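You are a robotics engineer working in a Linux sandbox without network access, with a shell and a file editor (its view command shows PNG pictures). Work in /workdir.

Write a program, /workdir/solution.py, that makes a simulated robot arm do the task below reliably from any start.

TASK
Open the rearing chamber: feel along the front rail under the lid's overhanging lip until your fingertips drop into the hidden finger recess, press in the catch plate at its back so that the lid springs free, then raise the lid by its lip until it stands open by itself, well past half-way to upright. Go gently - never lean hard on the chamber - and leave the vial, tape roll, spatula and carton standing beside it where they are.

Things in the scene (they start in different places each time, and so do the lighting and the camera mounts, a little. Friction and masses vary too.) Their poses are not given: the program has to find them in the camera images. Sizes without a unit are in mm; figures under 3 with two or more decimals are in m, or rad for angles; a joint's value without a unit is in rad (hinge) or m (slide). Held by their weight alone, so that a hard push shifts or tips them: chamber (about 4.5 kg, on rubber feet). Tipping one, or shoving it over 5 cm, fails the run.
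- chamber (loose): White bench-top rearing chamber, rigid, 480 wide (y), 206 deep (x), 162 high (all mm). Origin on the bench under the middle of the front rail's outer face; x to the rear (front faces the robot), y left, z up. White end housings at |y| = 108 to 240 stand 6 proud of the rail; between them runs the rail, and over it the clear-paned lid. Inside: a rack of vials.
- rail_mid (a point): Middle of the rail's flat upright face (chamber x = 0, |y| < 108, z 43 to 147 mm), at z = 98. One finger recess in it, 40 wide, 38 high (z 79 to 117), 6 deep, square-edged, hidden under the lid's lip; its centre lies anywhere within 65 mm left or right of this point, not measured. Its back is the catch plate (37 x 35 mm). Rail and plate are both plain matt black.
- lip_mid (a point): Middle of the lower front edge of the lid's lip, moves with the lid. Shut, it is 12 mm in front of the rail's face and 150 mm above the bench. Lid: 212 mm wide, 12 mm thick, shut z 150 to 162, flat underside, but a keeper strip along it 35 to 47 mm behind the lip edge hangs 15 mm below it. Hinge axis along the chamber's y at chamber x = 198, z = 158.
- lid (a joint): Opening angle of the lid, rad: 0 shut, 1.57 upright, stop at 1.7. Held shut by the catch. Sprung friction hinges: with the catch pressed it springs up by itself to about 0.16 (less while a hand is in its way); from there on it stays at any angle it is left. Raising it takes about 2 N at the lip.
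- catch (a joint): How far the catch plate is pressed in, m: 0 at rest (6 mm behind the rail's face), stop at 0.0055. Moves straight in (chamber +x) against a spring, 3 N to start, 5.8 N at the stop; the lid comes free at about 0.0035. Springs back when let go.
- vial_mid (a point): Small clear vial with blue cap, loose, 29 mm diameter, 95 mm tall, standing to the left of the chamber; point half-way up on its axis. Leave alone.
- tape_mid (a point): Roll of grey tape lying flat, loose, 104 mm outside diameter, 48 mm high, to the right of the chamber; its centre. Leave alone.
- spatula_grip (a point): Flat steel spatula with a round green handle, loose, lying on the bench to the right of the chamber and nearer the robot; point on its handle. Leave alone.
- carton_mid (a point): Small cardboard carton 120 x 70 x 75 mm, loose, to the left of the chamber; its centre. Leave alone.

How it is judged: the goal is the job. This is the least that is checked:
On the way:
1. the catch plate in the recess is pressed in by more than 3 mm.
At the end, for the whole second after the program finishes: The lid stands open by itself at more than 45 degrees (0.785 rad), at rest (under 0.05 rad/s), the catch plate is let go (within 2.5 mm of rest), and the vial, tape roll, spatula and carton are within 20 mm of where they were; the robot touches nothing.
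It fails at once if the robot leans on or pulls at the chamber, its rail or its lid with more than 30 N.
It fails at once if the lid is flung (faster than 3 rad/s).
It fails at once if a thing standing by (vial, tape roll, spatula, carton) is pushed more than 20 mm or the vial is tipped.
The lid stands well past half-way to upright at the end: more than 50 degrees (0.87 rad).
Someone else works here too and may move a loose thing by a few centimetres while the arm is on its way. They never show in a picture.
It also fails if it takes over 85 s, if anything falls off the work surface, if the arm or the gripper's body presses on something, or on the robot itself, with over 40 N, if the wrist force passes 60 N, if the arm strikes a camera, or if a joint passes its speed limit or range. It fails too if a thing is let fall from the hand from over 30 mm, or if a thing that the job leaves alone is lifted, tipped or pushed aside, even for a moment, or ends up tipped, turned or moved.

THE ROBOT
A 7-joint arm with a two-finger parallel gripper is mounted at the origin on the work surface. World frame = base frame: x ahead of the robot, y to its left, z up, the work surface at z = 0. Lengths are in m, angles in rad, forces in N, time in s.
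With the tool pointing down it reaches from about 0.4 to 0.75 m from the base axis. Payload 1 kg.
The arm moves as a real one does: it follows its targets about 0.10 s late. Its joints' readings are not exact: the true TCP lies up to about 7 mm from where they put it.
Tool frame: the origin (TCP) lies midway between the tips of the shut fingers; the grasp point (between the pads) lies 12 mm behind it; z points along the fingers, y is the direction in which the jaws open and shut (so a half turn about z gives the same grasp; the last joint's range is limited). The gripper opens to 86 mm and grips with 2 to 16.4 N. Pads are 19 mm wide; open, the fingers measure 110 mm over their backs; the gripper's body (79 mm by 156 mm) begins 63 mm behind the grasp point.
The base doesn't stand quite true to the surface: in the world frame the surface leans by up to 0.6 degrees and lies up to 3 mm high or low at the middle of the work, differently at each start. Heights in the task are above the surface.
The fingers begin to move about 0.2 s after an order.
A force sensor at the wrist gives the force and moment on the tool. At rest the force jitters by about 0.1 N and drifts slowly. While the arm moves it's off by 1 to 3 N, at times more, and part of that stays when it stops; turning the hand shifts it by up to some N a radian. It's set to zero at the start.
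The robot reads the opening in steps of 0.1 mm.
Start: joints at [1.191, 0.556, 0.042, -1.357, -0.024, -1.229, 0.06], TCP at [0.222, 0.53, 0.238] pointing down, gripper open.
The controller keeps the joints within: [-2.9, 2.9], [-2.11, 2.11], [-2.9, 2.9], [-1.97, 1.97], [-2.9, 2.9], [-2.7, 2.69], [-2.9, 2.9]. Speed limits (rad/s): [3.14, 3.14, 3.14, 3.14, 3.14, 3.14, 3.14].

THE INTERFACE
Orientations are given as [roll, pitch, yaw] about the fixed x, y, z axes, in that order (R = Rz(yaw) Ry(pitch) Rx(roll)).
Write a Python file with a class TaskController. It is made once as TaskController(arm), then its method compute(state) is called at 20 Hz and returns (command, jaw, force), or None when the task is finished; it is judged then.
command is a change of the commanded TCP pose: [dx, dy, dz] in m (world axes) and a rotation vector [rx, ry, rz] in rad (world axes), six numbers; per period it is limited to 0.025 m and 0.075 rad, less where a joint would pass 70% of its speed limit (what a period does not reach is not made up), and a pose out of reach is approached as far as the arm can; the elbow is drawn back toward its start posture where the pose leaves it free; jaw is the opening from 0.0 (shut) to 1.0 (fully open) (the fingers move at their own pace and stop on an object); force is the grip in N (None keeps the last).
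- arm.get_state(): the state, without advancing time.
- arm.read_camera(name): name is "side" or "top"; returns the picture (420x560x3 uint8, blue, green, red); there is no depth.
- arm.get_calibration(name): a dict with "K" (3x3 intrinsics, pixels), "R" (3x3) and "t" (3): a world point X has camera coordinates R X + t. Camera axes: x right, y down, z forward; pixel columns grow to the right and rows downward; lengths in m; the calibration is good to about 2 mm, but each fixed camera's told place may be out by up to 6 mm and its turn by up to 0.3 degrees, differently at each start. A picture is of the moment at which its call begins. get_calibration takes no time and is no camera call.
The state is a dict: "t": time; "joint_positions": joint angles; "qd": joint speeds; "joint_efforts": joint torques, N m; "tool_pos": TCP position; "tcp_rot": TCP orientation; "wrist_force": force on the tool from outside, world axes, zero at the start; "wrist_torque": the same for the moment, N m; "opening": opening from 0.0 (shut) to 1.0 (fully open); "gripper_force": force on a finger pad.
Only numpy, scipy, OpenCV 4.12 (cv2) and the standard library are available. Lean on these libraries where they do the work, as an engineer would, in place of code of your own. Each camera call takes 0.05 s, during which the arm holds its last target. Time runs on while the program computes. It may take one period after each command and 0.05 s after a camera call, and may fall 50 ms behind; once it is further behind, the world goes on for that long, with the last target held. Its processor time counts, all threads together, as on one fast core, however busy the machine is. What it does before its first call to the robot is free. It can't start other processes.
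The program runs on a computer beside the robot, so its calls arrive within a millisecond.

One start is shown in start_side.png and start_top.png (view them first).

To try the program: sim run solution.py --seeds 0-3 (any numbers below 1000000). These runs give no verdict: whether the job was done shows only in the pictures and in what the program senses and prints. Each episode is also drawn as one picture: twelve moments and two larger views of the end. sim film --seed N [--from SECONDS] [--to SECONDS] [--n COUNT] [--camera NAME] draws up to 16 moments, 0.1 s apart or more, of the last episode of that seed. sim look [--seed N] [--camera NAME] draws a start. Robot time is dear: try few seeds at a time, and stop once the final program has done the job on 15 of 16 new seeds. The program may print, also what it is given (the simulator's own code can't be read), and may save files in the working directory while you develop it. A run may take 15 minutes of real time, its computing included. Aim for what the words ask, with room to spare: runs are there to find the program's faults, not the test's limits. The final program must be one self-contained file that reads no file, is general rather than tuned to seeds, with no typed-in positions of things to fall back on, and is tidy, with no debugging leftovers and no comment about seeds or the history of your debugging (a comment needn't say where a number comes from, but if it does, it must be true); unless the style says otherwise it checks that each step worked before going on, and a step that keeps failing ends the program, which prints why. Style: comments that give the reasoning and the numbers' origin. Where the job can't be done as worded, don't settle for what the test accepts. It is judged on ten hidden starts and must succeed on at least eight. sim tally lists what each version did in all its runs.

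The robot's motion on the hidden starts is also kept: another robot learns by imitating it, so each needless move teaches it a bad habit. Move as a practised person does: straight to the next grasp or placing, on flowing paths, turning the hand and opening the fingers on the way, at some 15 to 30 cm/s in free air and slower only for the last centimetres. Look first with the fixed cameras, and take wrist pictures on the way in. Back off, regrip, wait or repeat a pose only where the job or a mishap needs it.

View /workdir/start_side.png

View /workdir/start_top.png

```bash
cd /workdir; ls -la; sim --help; sim run --help; sim look --help; sim film --help; python3 -V; nproc
```

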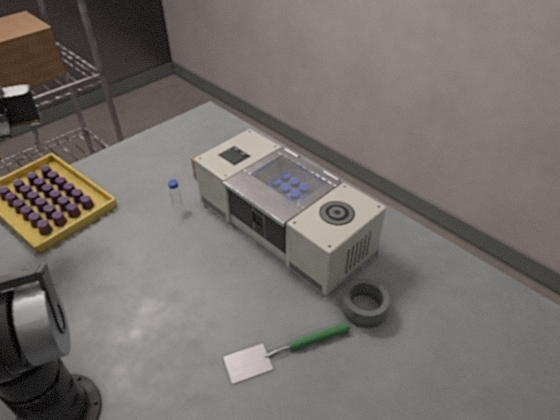

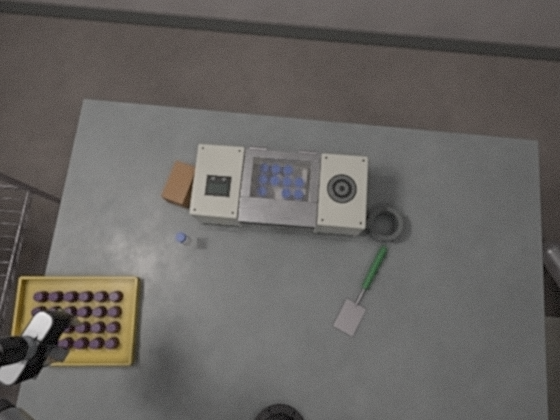

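```text
total 640
drwxr-xr-x  3 agent agent   4096 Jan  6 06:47 .
drwxr-xr-x 23 root  root    4096 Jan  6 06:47 ..
drwxr-xr-x  2 agent agent   4096 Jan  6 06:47 pics
-rw-r--r--  1 agent agent 318491 Jan  1  1970 start_side.png
-rw-r--r--  1 agent agent 321527 Jan  1  1970 start_top.png
usage: sim [-h] {run,look,film,tally} ...

positional arguments:
  {run,look,film,tally}

options:
  -h, --help            show this help message and exit
usage: sim run [-h] [--seeds SEEDS] [--film] program

positional arguments:
  program

options:
  -h, --help     show this help message and exit
  --seeds SEEDS
  --film
usage: sim look [-h] [--seed SEED] [--camera CAMERA]

options:
  -h, --help       show this help message and exit
  --seed SEED
  --camera CAMERA
usage: sim film [-h] [--seed SEED] [--from START] [--to STOP] [--n N]
                [--camera CAMERA]

options:
  -h, --help       show this help message and exit
  --seed SEED
  --from START
  --to STOP
  --n N
  --camera CAMERA
Python 3.13.15
4
```

```bash
cd /workdir; mkdir -p dev; cat > dev/grab.py <<'E'
import numpy as np, cv2, pickle, time, os
class TaskController:
    def __init__(s, arm):
        s.arm=arm
    def compute(s, st):
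        d={}
        for n in ('side','top'):
            d[n]=[s.arm.read_camera(n) for _ in range(3)]; d[n+'c']=s.arm.get_calibration(n)
        d['st']=st
        i=0
        while os.path.exists(f'/workdir/dev/g{i}.pkl'): i+=1
        pickle.dump(d,open(f'/workdir/dev/g{i}.pkl','wb'))
        print(i, st, d['sidec'], d['topc'])
        return None
E
sim run dev/grab.py --seeds 0-1; ls dev pics; sim look --seed 2; sim tally
```

```text
seed 0: ran (1.6 s)
  peaks (forces smoothed over 0.04 s; joint_speed as a share of its limit): {'wrist_N': 0.9, 'joint_speed': 0.01}
  printed:
    0 {'t': 0.0, 'joint_positions': array([ 1.19061842,  0.56667115,  0.04384684, -1.35828275, -0.02136493,
           -1.22930161,  0.06031883]), 'qd': array([-0.00488628,  0.00998613,  0.00032479, -0.0055087 ,  0.00227782,
            0.00554662,  0.00029433]), 'joint_efforts': array([-3.70827847e-02, -3.01670829e+01, -1.79912208e+00,  1.23379238e+01,
           -6.26203201e-01, -5.80687369e-02,  4.00229331e-03]), 'tool_pos': array([0.22043732, 0.52996028, 0.23160274]), 'tcp_rot': array([-3.13883975,  0.01231571,  1.17473798]), 'wrist_force': array([0., 0., 0.]), 'wrist_torque': array([-0.00144696, -0.00093594, -0.00217645]), 'gripper_force': 0.0, 'opening': 1.0001636661211128} {'K': array([[463.46081873,   0.        , 275.8484415 ],
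           [  0.        , 463.46081873, 212.47261973],
           [  0.        ,   0.        ,   1.        ]]), 'R': array([[ 0.73908495, -0.67360974,  0.0018349 ],
           [-0.45850887, -0.50506798, -0.7312154 ],
           [ 0.49348056,  0.53958897, -0.68214418]]), 't': array([-0.44551396,  0.37926285,  0.90245524])} {'K': array([[413.25959424,   0.        , 284.31260612],
           [  0.        , 413.25959424, 206.25946185],
           [  0.        ,   0.        ,   1.        ]]), 'R': array([[-0.02496762, -0.99965784, -0.00779885],
           [-0.97642671,  0.02605903, -0.2142704 ],
           [ 0.21440031,  0.00226518, -0.97674325]]), 't': array([0.03560078, 0.62988084, 1.12449741])}
seed 1: ran (1.6 s)
  peaks (forces smoothed over 0.04 s; joint_speed as a share of its limit): {'wrist_N': 0.11, 'joint_speed': 0.0}
  printed:
    1 {'t': 0.0, 'joint_positions': array([ 1.19077727,  0.55587989,  0.04366042, -1.35715656, -0.0215398 ,
           -1.22931344,  0.0602961 ]), 'qd': array([-0.00759753, -0.00042489, -0.00210446,  0.00361139, -0.00155419,
           -0.00054907,  0.00039832]), 'joint_efforts': array([-3.44626280e-01, -4.00834129e+01, -1.79782811e+00,  1.25716051e+01,
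           -6.40257486e-01, -8.27600502e-02,  3.87743579e-03]), 'tool_pos': array([0.22084318, 0.5308526 , 0.23818964]), 'tcp_rot': array([-3.13887211e+00,  4.01588265e-04,  1.17479493e+00]), 'wrist_force': array([0., 0., 0.]), 'wrist_torque': array([ 0.00214774, -0.00491394,  0.00145384]), 'gripper_force': 0.0, 'opening': 1.0001636661211128} {'K': array([[463.46081873,   0.        , 275.8484415 ],
           [  0.        , 463.46081873, 212.47261973],
           [  0.        ,   0.        ,   1.        ]]), 'R': array([[ 0.72195064, -0.69148593, -0.02518914],
           [-0.49576505, -0.49152571, -0.71597451],
           [ 0.48270518,  0.52938615, -0.69767185]]), 't': array([-0.42184013,  0.40329033,  0.91090931])} {'K': array([[413.25959424,   0.        , 284.31260612],
           [  0.        , 413.25959424, 206.25946185],
           [  0.        ,   0.        ,   1.        ]]), 'R': array([[-3.95220051e-02, -9.99179658e-01, -8.83304297e-03],
           [-9.75996259e-01,  4.04967249e-02, -2.13989060e-01],
           [ 2.14171225e-01,  1.63740159e-04, -9.76796120e-01]]), 't': array([0.06032443, 0.62558901, 1.14612866])}
2 run
dev:
g0.pkl
g1.pkl
grab.py

pics:
picture: /workdir/pics/look_1.png
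version 1, dev/grab.py: 2 runs, on seeds 0-1; peak wrist force 1 N, highest fall 0 mm, largest shift of a thing to be left alone 0 mm
The program as it stands hasn't run.
```

```bash
cd /workdir; sim run dev/grab.py --seeds 2-9 | grep -c ran; cat > dev/v.py <<'E'
import pickle,cv2,numpy as np
rows=[]
for i in range(4):
    d=pickle.load(open(f'dev/g{i}.pkl','rb'))
    s=np.mean(d['side'],0).astype('uint8')[100:330,150:420]; t=np.mean(d['top'],0).astype('uint8')[80:310,140:410]
    rows.append(np.vstack([s,t]))
cv2.imwrite('dev/a.png',cv2.resize(np.hstack(rows[:2]),None,fx=3,fy=3,interpolation=cv2.INTER_CUBIC))
cv2.imwrite('dev/b.png',cv2.resize(np.hstack(rows[2:]),None,fx=3,fy=3,interpolation=cv2.INTER_CUBIC))
for n in('sidec','topc'): print(-d[n]['R'].T@d[n]['t'])
E
python3 dev/v.py
```

View /workdir/dev/a.png

View /workdir/dev/b.png

View /workdir/pics/look_1.png

```text
8
[ 0.07832332 -0.60169743  0.93066269]
[0.36555809 0.0231825  1.25986113]
```

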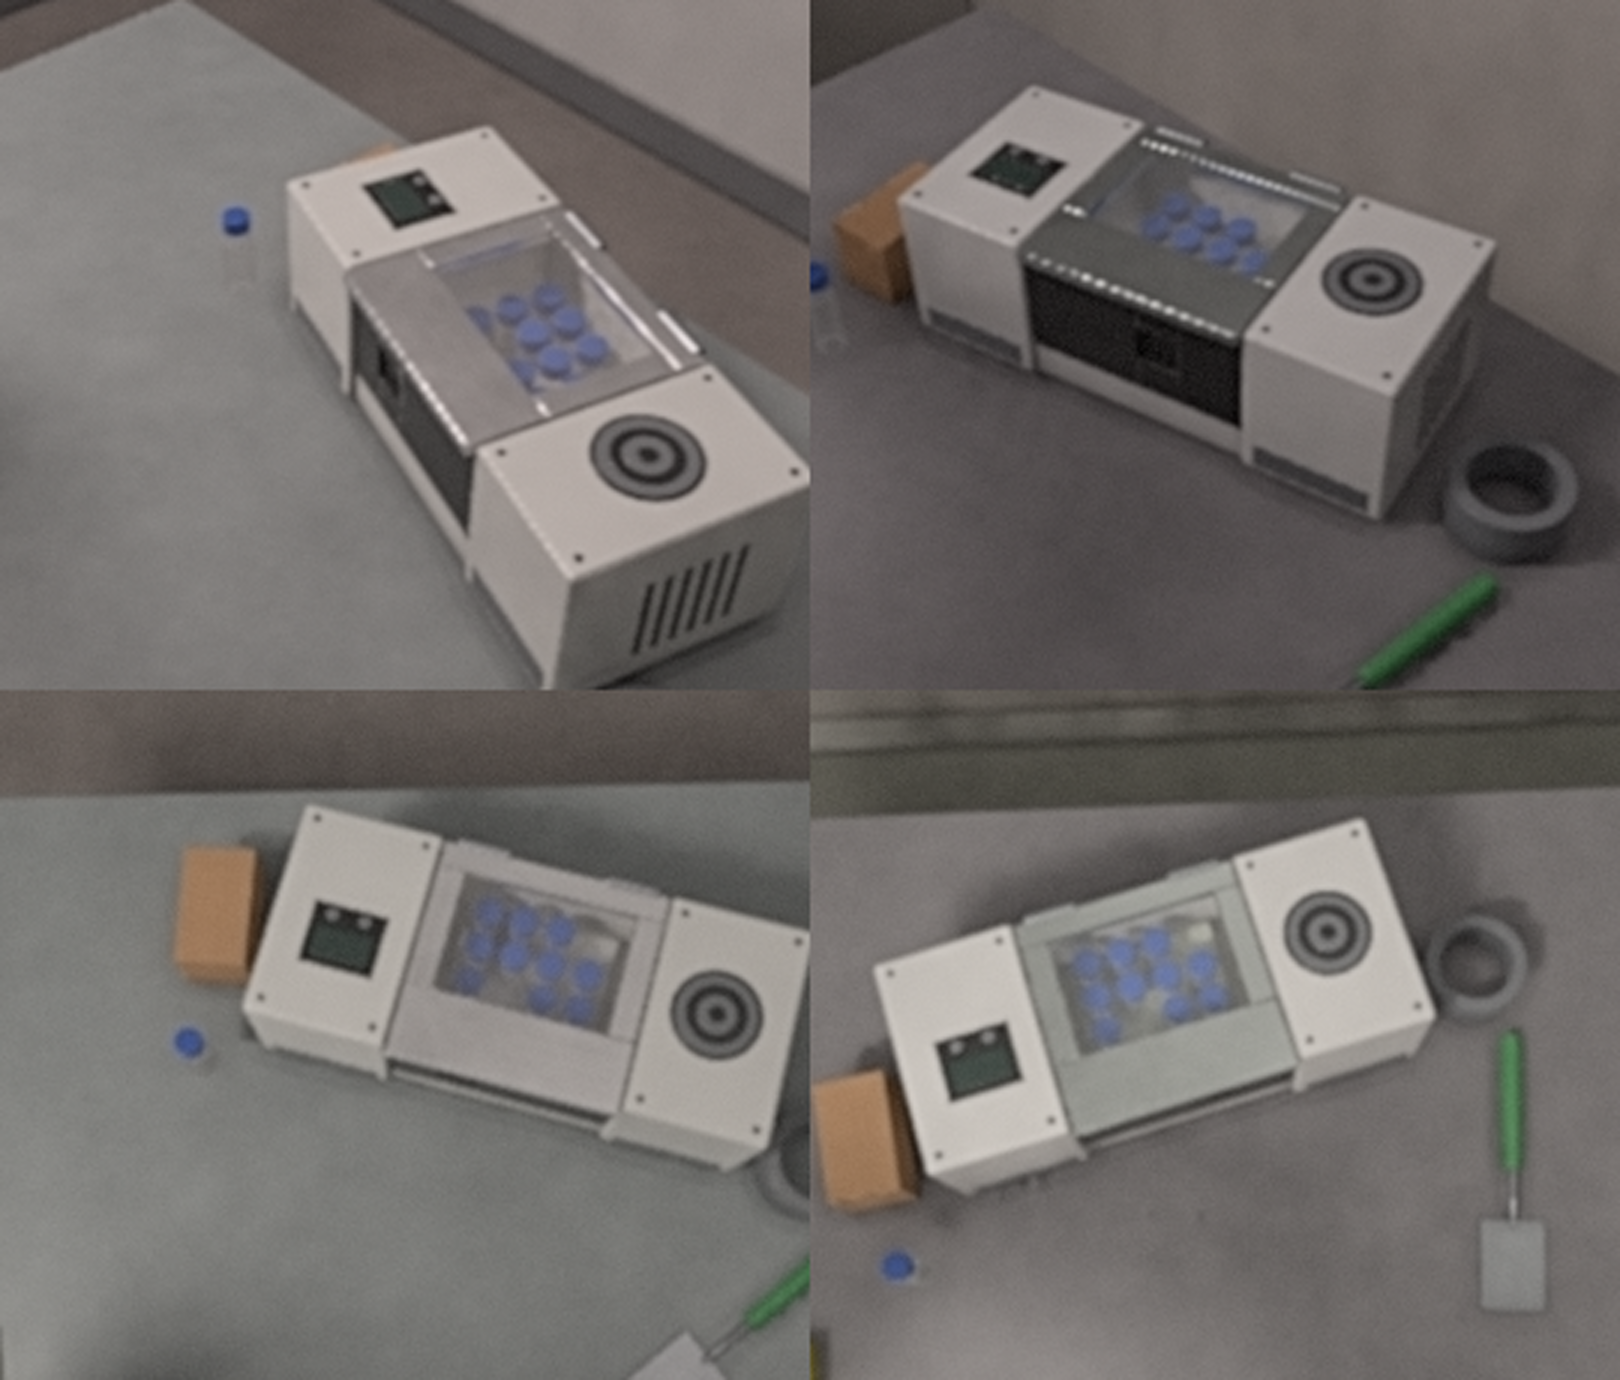

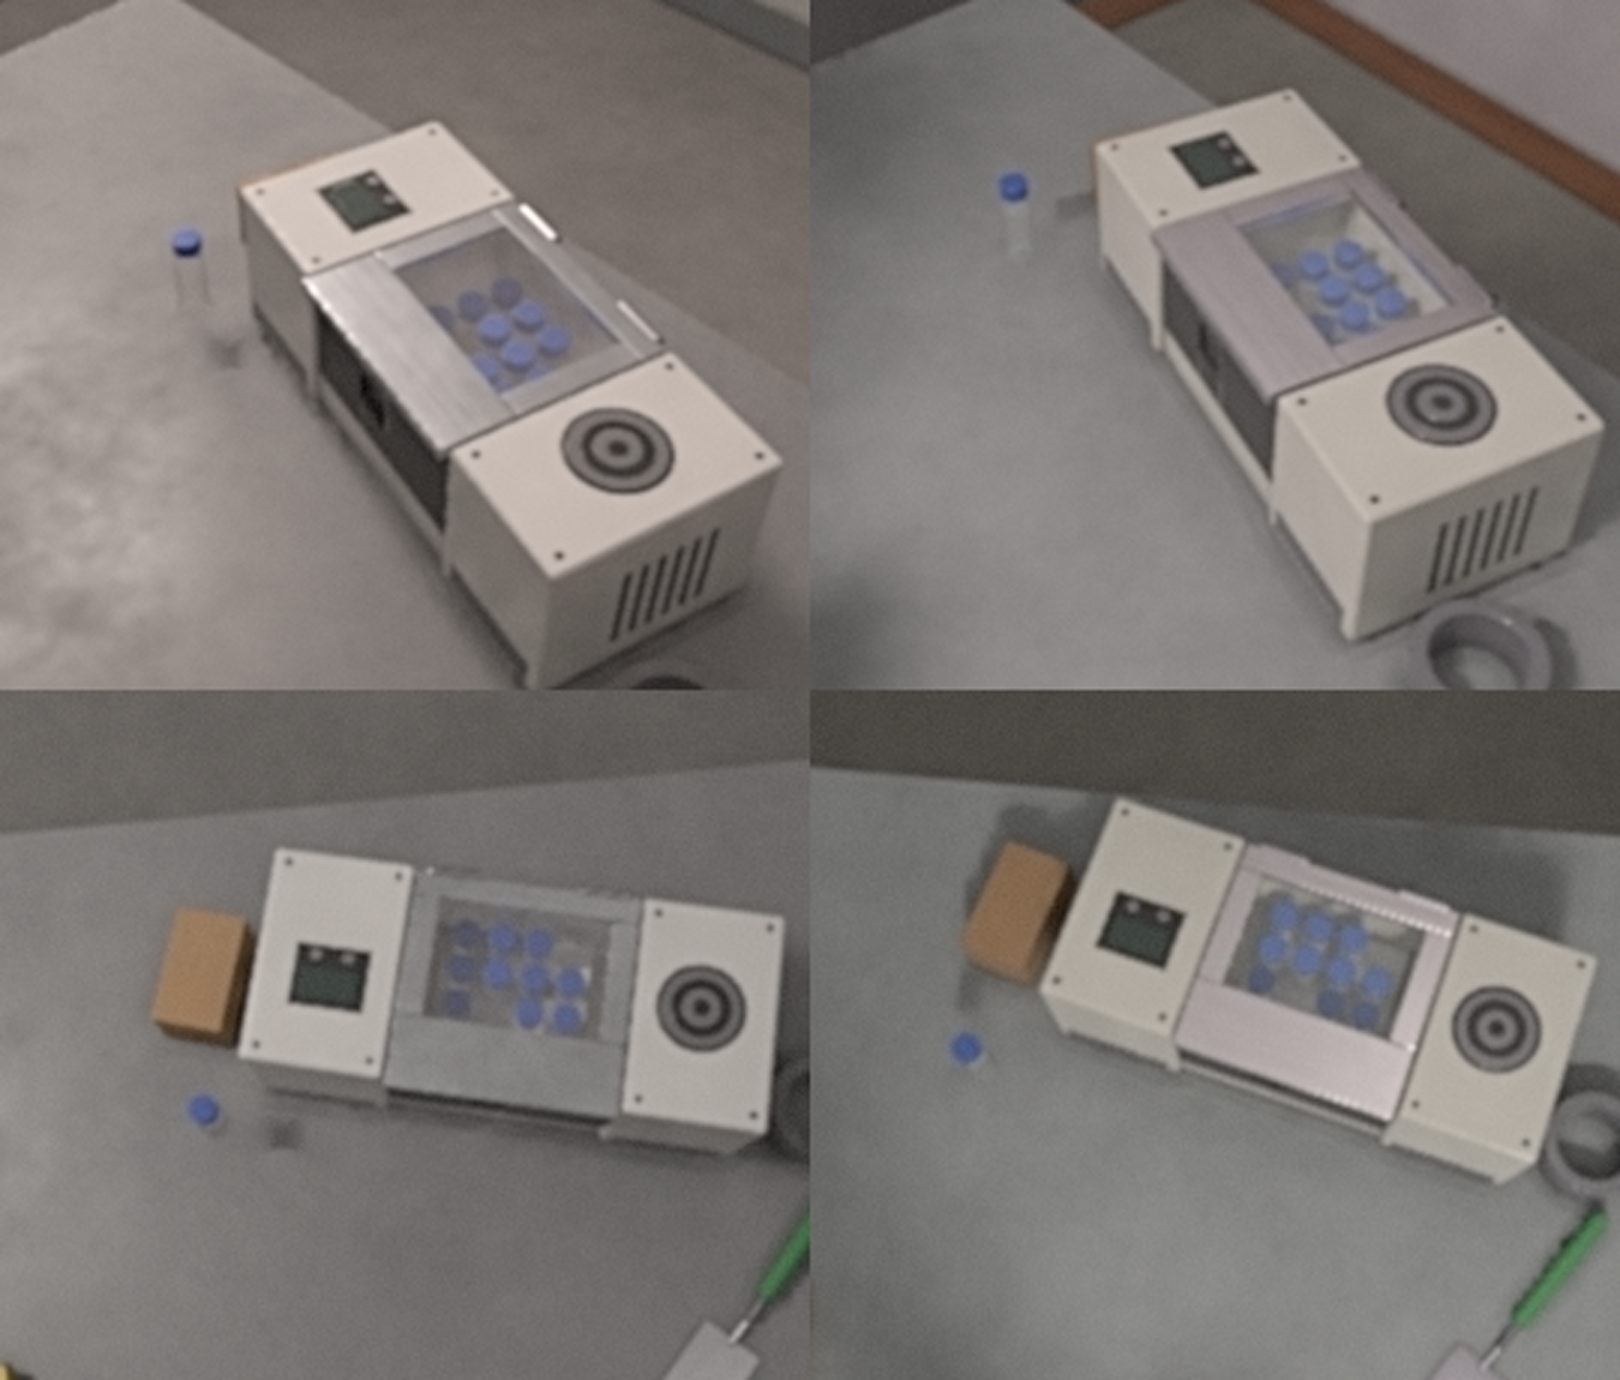

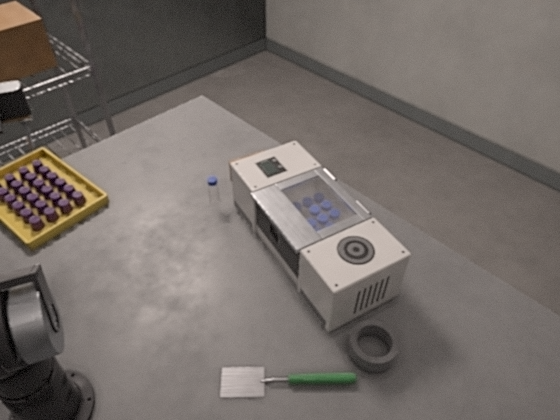

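```bash
cd /workdir; cat > dev/r.py <<'E'
import pickle,cv2,numpy as np
def ortho(img,c,pose,z,res=0.001,xr=(-.06,.26),yr=(-.29,.29)):
    x,y,a=pose
    # image cols = -y, rows = -x
    A=np.array([[0,-res,xr[1]],[-res,0,yr[1]],[0,0,1]])
    T=np.array([[np.cos(a),-np.sin(a),x],[np.sin(a),np.cos(a),y],[0,0,1]])
    P=c['K']@np.c_[c['R'][:,0],c['R'][:,1],c['R'][:,2]*z+c['t']]
    return cv2.warpPerspective(img,P@T@A,(round((yr[1]-yr[0])/res),round((xr[1]-xr[0])/res)),flags=cv2.INTER_CUBIC|cv2.WARP_INVERSE_MAP)
if __name__=='__main__':
  from scipy.optimize import minimize
  outs=[]
  for i in range(10):
    d=pickle.load(open(f'dev/g{i}.pkl','rb'))
    g=np.mean(d['top'],(0,3)).astype('f4')
    o=ortho(g,d['topc'],(0,0,0),.162,.004,(.2,1.1),(-.55,.55))
    best=(-1,)
    for a in np.radians(np.arange(-40,41,2)):
        X,Y=np.meshgrid(.3-.004*np.arange(151),.3-.004*np.arange(151),indexing='ij')
        u=np.cos(a)*X+np.sin(a)*Y;v=-np.sin(a)*X+np.cos(a)*Y
        t=((abs(u)<.103)&(abs(v)>.108)&(abs(v)<.24)).astype('f4')
        r=cv2.matchTemplate(o,t,cv2.TM_CCOEFF);_,m,_,l=cv2.minMaxLoc(r)
        if m>best[0]:best=(m,a,1.1-.004*(l[1]+75),.55-.004*(l[0]+75))
    _,a,x,y=best;pose=(x-.097*np.cos(a),y-.097*np.sin(a),a)
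    print(i,np.round(pose,3))
    outs.append(np.hstack([ortho(np.mean(d[n],0).astype('f4'),d[n+'c'],pose,.162) for n in('top','side')]))
  cv2.imwrite('dev/a.png',np.vstack(outs[4:9]))
E
python3 dev/r.py
```

View /workdir/dev/a.png

```text
0 [ 0.603 -0.039 -0.279]
1 [0.591 0.087 0.279]
2 [ 0.59  -0.035 -0.244]
3 [ 0.61   0.001 -0.244]
4 [ 0.575 -0.049  0.035]
5 [ 0.608  0.055 -0.14 ]
6 [ 0.595 -0.031 -0.07 ]
7 [ 0.6    0.071 -0.175]
8 [ 0.589 -0.042 -0.209]
9 [ 0.62  -0.035  0.175]
[ WARN:0@1.564] global loadsave.cpp:1063 imwrite_ Unsupported depth image for selected encoder is fallbacked to CV_8U.
```

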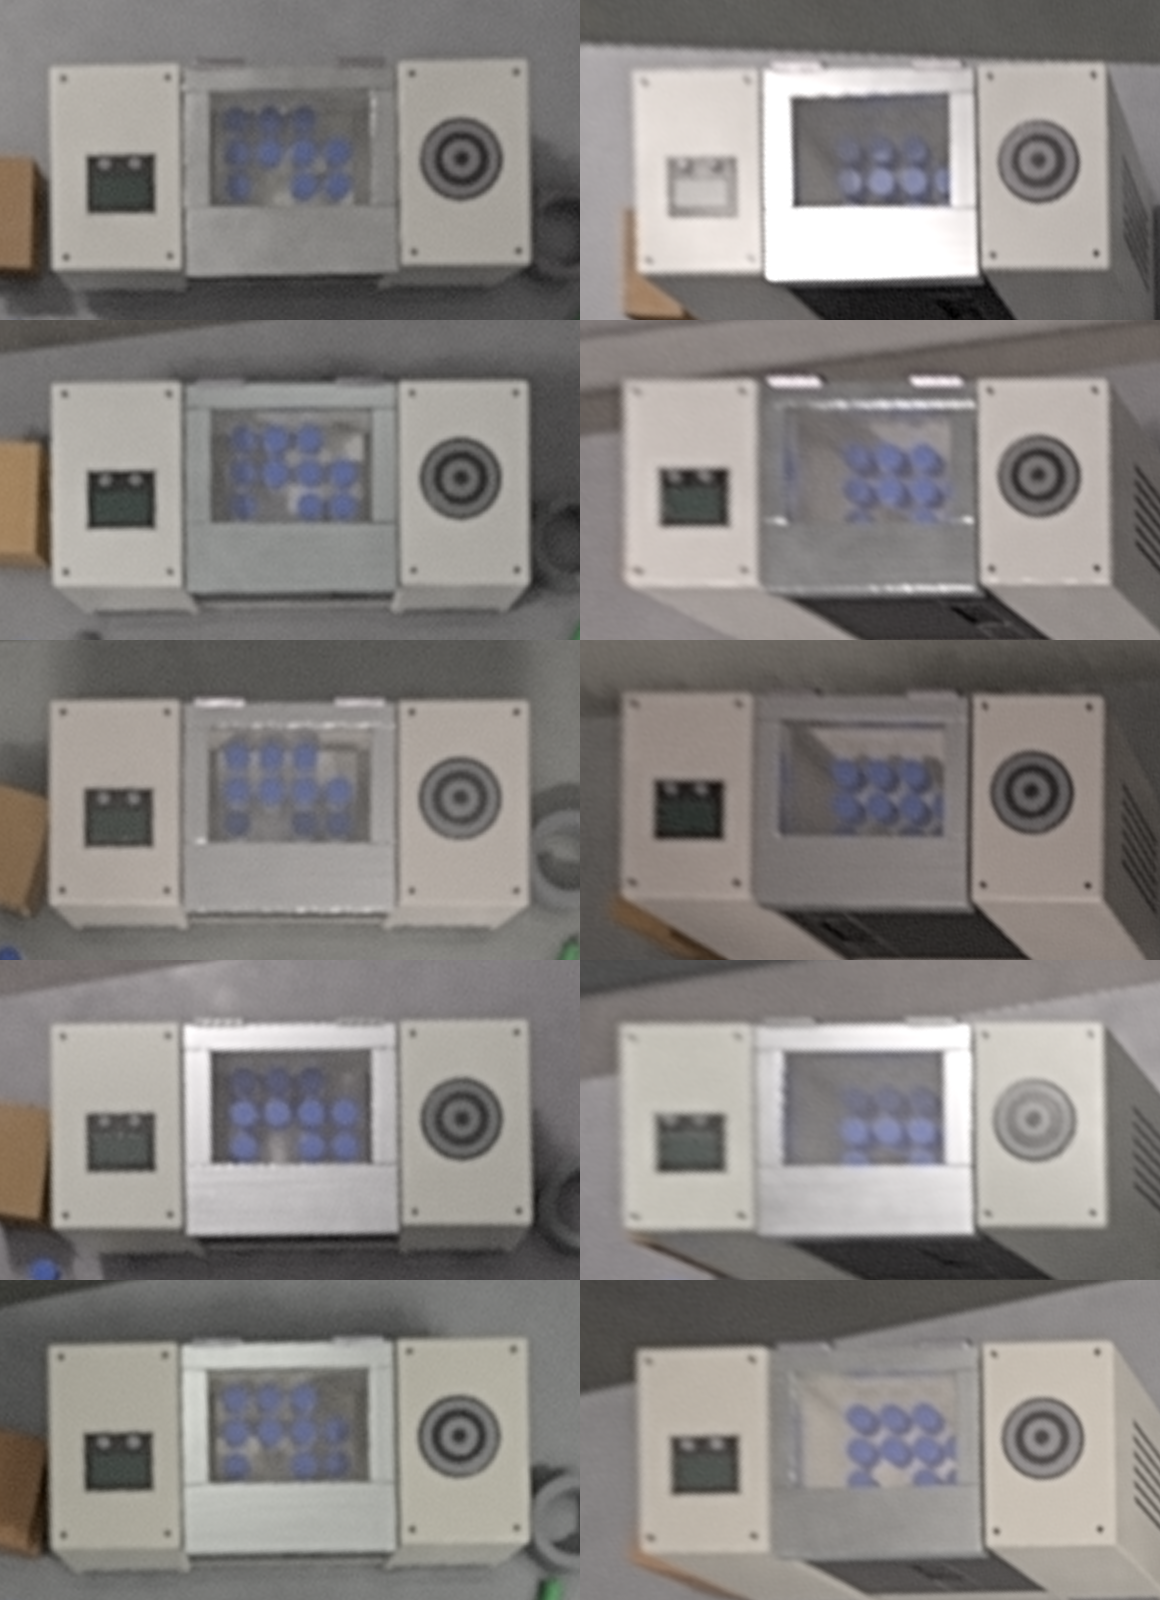

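```bash
cd /workdir; cat > dev/per.py <<'E'
import numpy as np, cv2
TOP_Z=0.162
SCREWS=np.array([[x,y] for x in (0.008,0.186) for y in (-.226,-.122,.122,.226)])
def rot2(a): return np.array([[np.cos(a),-np.sin(a)],[np.sin(a),np.cos(a)]])
def dark_spots(img,cal):
    g=np.log(cv2.cvtColor(img,cv2.COLOR_BGR2GRAY).astype(np.float32)+10)
    s=cv2.GaussianBlur(g,(0,0),0.8)
    ring=np.zeros((7,7),np.uint8); cv2.circle(ring,(3,3),3,1,1)
    depth=cv2.erode(s,ring)-s
    v,u=np.nonzero((s==cv2.erode(s,np.ones((3,3),np.uint8)))[1:-1,1:-1]&(depth>0.04)[1:-1,1:-1]); v+=1;u+=1
    du=.5*(s[v,u-1]-s[v,u+1])/(s[v,u-1]+s[v,u+1]-2*s[v,u]+1e-6)
    dv=.5*(s[v-1,u]-s[v+1,u])/(s[v-1,u]+s[v+1,u]-2*s[v,u]+1e-6)
    H=cal['K']@np.c_[cal['R'][:,:2],cal['R'][:,2]*TOP_Z+cal['t']]
    p=np.linalg.solve(H,np.array([u+du,v+dv,np.ones(len(u))]))
    p=(p[:2]/p[2]).T
    k=(np.hypot(*p.T)<1.1)&(p[:,0]>.3)
    o=np.argsort(-depth[v,u][k])[:120]
    return p[k][o],depth[v,u][k][o]
from scipy.spatial import cKDTree
def fit(P):
    d=P[None]-P[:,None]
    L=np.hypot(d[...,0],d[...,1])
    i,j=np.nonzero((abs(L-.178)<.006)&(d[...,0]>.7*L))
    if not len(i): return None
    a=np.arctan2(d[i,j,1],d[i,j,0]); R=np.moveaxis(rot2(a),2,0)
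    rel=SCREWS[None]-SCREWS[:4,None]
    pred=(P[i][:,None,None]+np.einsum('nab,ksb->nksa',R,rel)).reshape(-1,8,2)
    tree=cKDTree(P)
    dist,idx=tree.query(pred)
    b=np.argmin(np.minimum(dist,.012).sum(1)); dist,idx=dist[b],idx[b]
    for gate in (.012,.005):
        k=dist<gate
        if k.sum()<4: return None
        A,B=SCREWS[k],P[idx[k]]
        M=(B-B.mean(0)).T@(A-A.mean(0)); yaw=np.arctan2(M[1,0]-M[0,1],M[0,0]+M[1,1])
        o=B.mean(0)-rot2(yaw)@A.mean(0)
        dist,idx=tree.query(o+SCREWS@rot2(yaw).T)
    k=dist<.004
    return o,yaw,k.sum(),np.sqrt(np.mean(dist[k]**2)),(P[idx]-o)@rot2(yaw),idx
if __name__=='__main__':
  import pickle,time
  np.set_printoptions(precision=4,suppress=True,linewidth=150)
  S={'top':[],'side':[]}
  for i in range(10):
    d=pickle.load(open(f'dev/g{i}.pkl','rb'))
    for n in('top','side'):
      t=time.process_time();P,dp=dark_spots(d[n][0],d[n+'c']);r=fit(P)
      print(i,n,len(P),r and (r[0],round(r[1],4),int(r[2]),round(r[3]*1e3,2),dp[r[5]].round(2)),round(time.process_time()-t,3))
      if r and r[2]==8:S[n].append(r[4])
  for n in S: print(np.mean(S[n],0).T)
E
python3 dev/per.py | sed 's/np.float64//g'
```

```text
0 top 49 (array([ 0.6077, -0.0416]), (-0.2951), 8, (0.81), array([0.17, 0.19, 0.16, 0.14, 0.1 , 0.19, 0.09, 0.15], dtype=float32)) 0.011
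0 side 59 (array([ 0.5994, -0.043 ]), (-0.2962), 5, (0.88), array([0.21, 0.17, 0.12, 0.12, 0.23, 0.12, 0.07, 0.09], dtype=float32)) 0.005
1 top 47 (array([0.5921, 0.09  ]), (0.2683), 8, (0.81), array([0.16, 0.16, 0.18, 0.11, 0.11, 0.1 , 0.11, 0.09], dtype=float32)) 0.004
1 side 91 (array([0.2365, 0.9984]), (0.5124), 2, (2.42), array([0.2 , 0.2 , 0.06, 0.06, 0.21, 0.12, 0.12, 0.06], dtype=float32)) 0.005
2 top 48 (array([ 0.5901, -0.0365]), (-0.247), 8, (0.76), array([0.18, 0.15, 0.11, 0.17, 0.17, 0.18, 0.12, 0.16], dtype=float32)) 0.003
2 side 61 (array([ 0.5889, -0.0315]), (-0.2459), 5, (1.14), array([0.29, 0.21, 0.08, 0.06, 0.15, 0.14, 0.05, 0.08], dtype=float32)) 0.003
3 top 37 (array([0.614 , 0.0015]), (-0.256), 8, (0.65), array([0.14, 0.13, 0.13, 0.17, 0.14, 0.1 , 0.13, 0.06], dtype=float32)) 0.004
3 side 38 (array([0.6162, 0.0033]), (-0.2518), 5, (0.68), array([0.24, 0.14, 0.1 , 0.04, 0.12, 0.07, 0.04, 0.08], dtype=float32)) 0.004
4 top 48 (array([ 0.5739, -0.0514]), (0.0494), 8, (0.43), array([0.15, 0.12, 0.14, 0.2 , 0.15, 0.13, 0.17, 0.16], dtype=float32)) 0.003
4 side 81 (array([ 0.5707, -0.05  ]), (0.0514), 4, (0.56), array([0.28, 0.18, 0.08, 0.06, 0.14, 0.1 , 0.06, 0.06], dtype=float32)) 0.003
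5 top 48 (array([0.6089, 0.0544]), (-0.1352), 8, (0.69), array([0.13, 0.15, 0.14, 0.19, 0.15, 0.11, 0.16, 0.14], dtype=float32)) 0.005
5 side 64 None 0.004
6 top 25 (array([ 0.5975, -0.0303]), (-0.0708), 8, (0.79), array([0.13, 0.14, 0.15, 0.16, 0.1 , 0.14, 0.1 , 0.08], dtype=float32)) 0.004
6 side 82 (array([ 0.6048, -0.022 ]), (-0.0779), 5, (1.42), array([0.24, 0.21, 0.15, 0.05, 0.14, 0.05, 0.04, 0.05], dtype=float32)) 0.003
7 top 56 (array([0.5998, 0.0692]), (-0.1642), 8, (0.75), array([0.16, 0.14, 0.16, 0.13, 0.14, 0.14, 0.12, 0.1 ], dtype=float32)) 0.005
7 side 37 (array([0.5995, 0.0761]), (-0.1662), 5, (1.17), array([0.15, 0.09, 0.07, 0.07, 0.05, 0.05, 0.09, 0.09], dtype=float32)) 0.005
8 top 70 (array([ 0.5903, -0.0419]), (-0.1931), 8, (0.49), array([0.16, 0.17, 0.16, 0.14, 0.14, 0.05, 0.08, 0.12], dtype=float32)) 0.004
8 side 31 (array([ 0.5869, -0.0463]), (-0.1914), 6, (0.87), array([0.27, 0.21, 0.15, 0.05, 0.16, 0.13, 0.04, 0.04], dtype=float32)) 0.003
9 top 61 (array([ 0.6213, -0.0359]), (0.1652), 8, (0.43), array([0.12, 0.15, 0.13, 0.14, 0.12, 0.14, 0.13, 0.13], dtype=float32)) 0.005
9 side 41 (array([ 0.6076, -0.0343]), (0.1662), 6, (1.49), array([0.15, 0.15, 0.13, 0.1 , 0.09, 0.08, 0.05, 0.06], dtype=float32)) 0.005
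[[ 0.008   0.0081  0.008   0.0081  0.186   0.1858  0.186   0.186 ]
 [-0.2263 -0.1223  0.1222  0.2262 -0.2261 -0.1222  0.1223  0.2262]]
nan
numpy/_core/fromnumeric.py:3860: RuntimeWarning: Mean of empty slice.
  return _methods._mean(a, axis=axis, dtype=dtype,
numpy/_core/_methods.py:144: RuntimeWarning: invalid value encountered in scalar divide
  ret = ret.dtype.type(ret / rcount)
```

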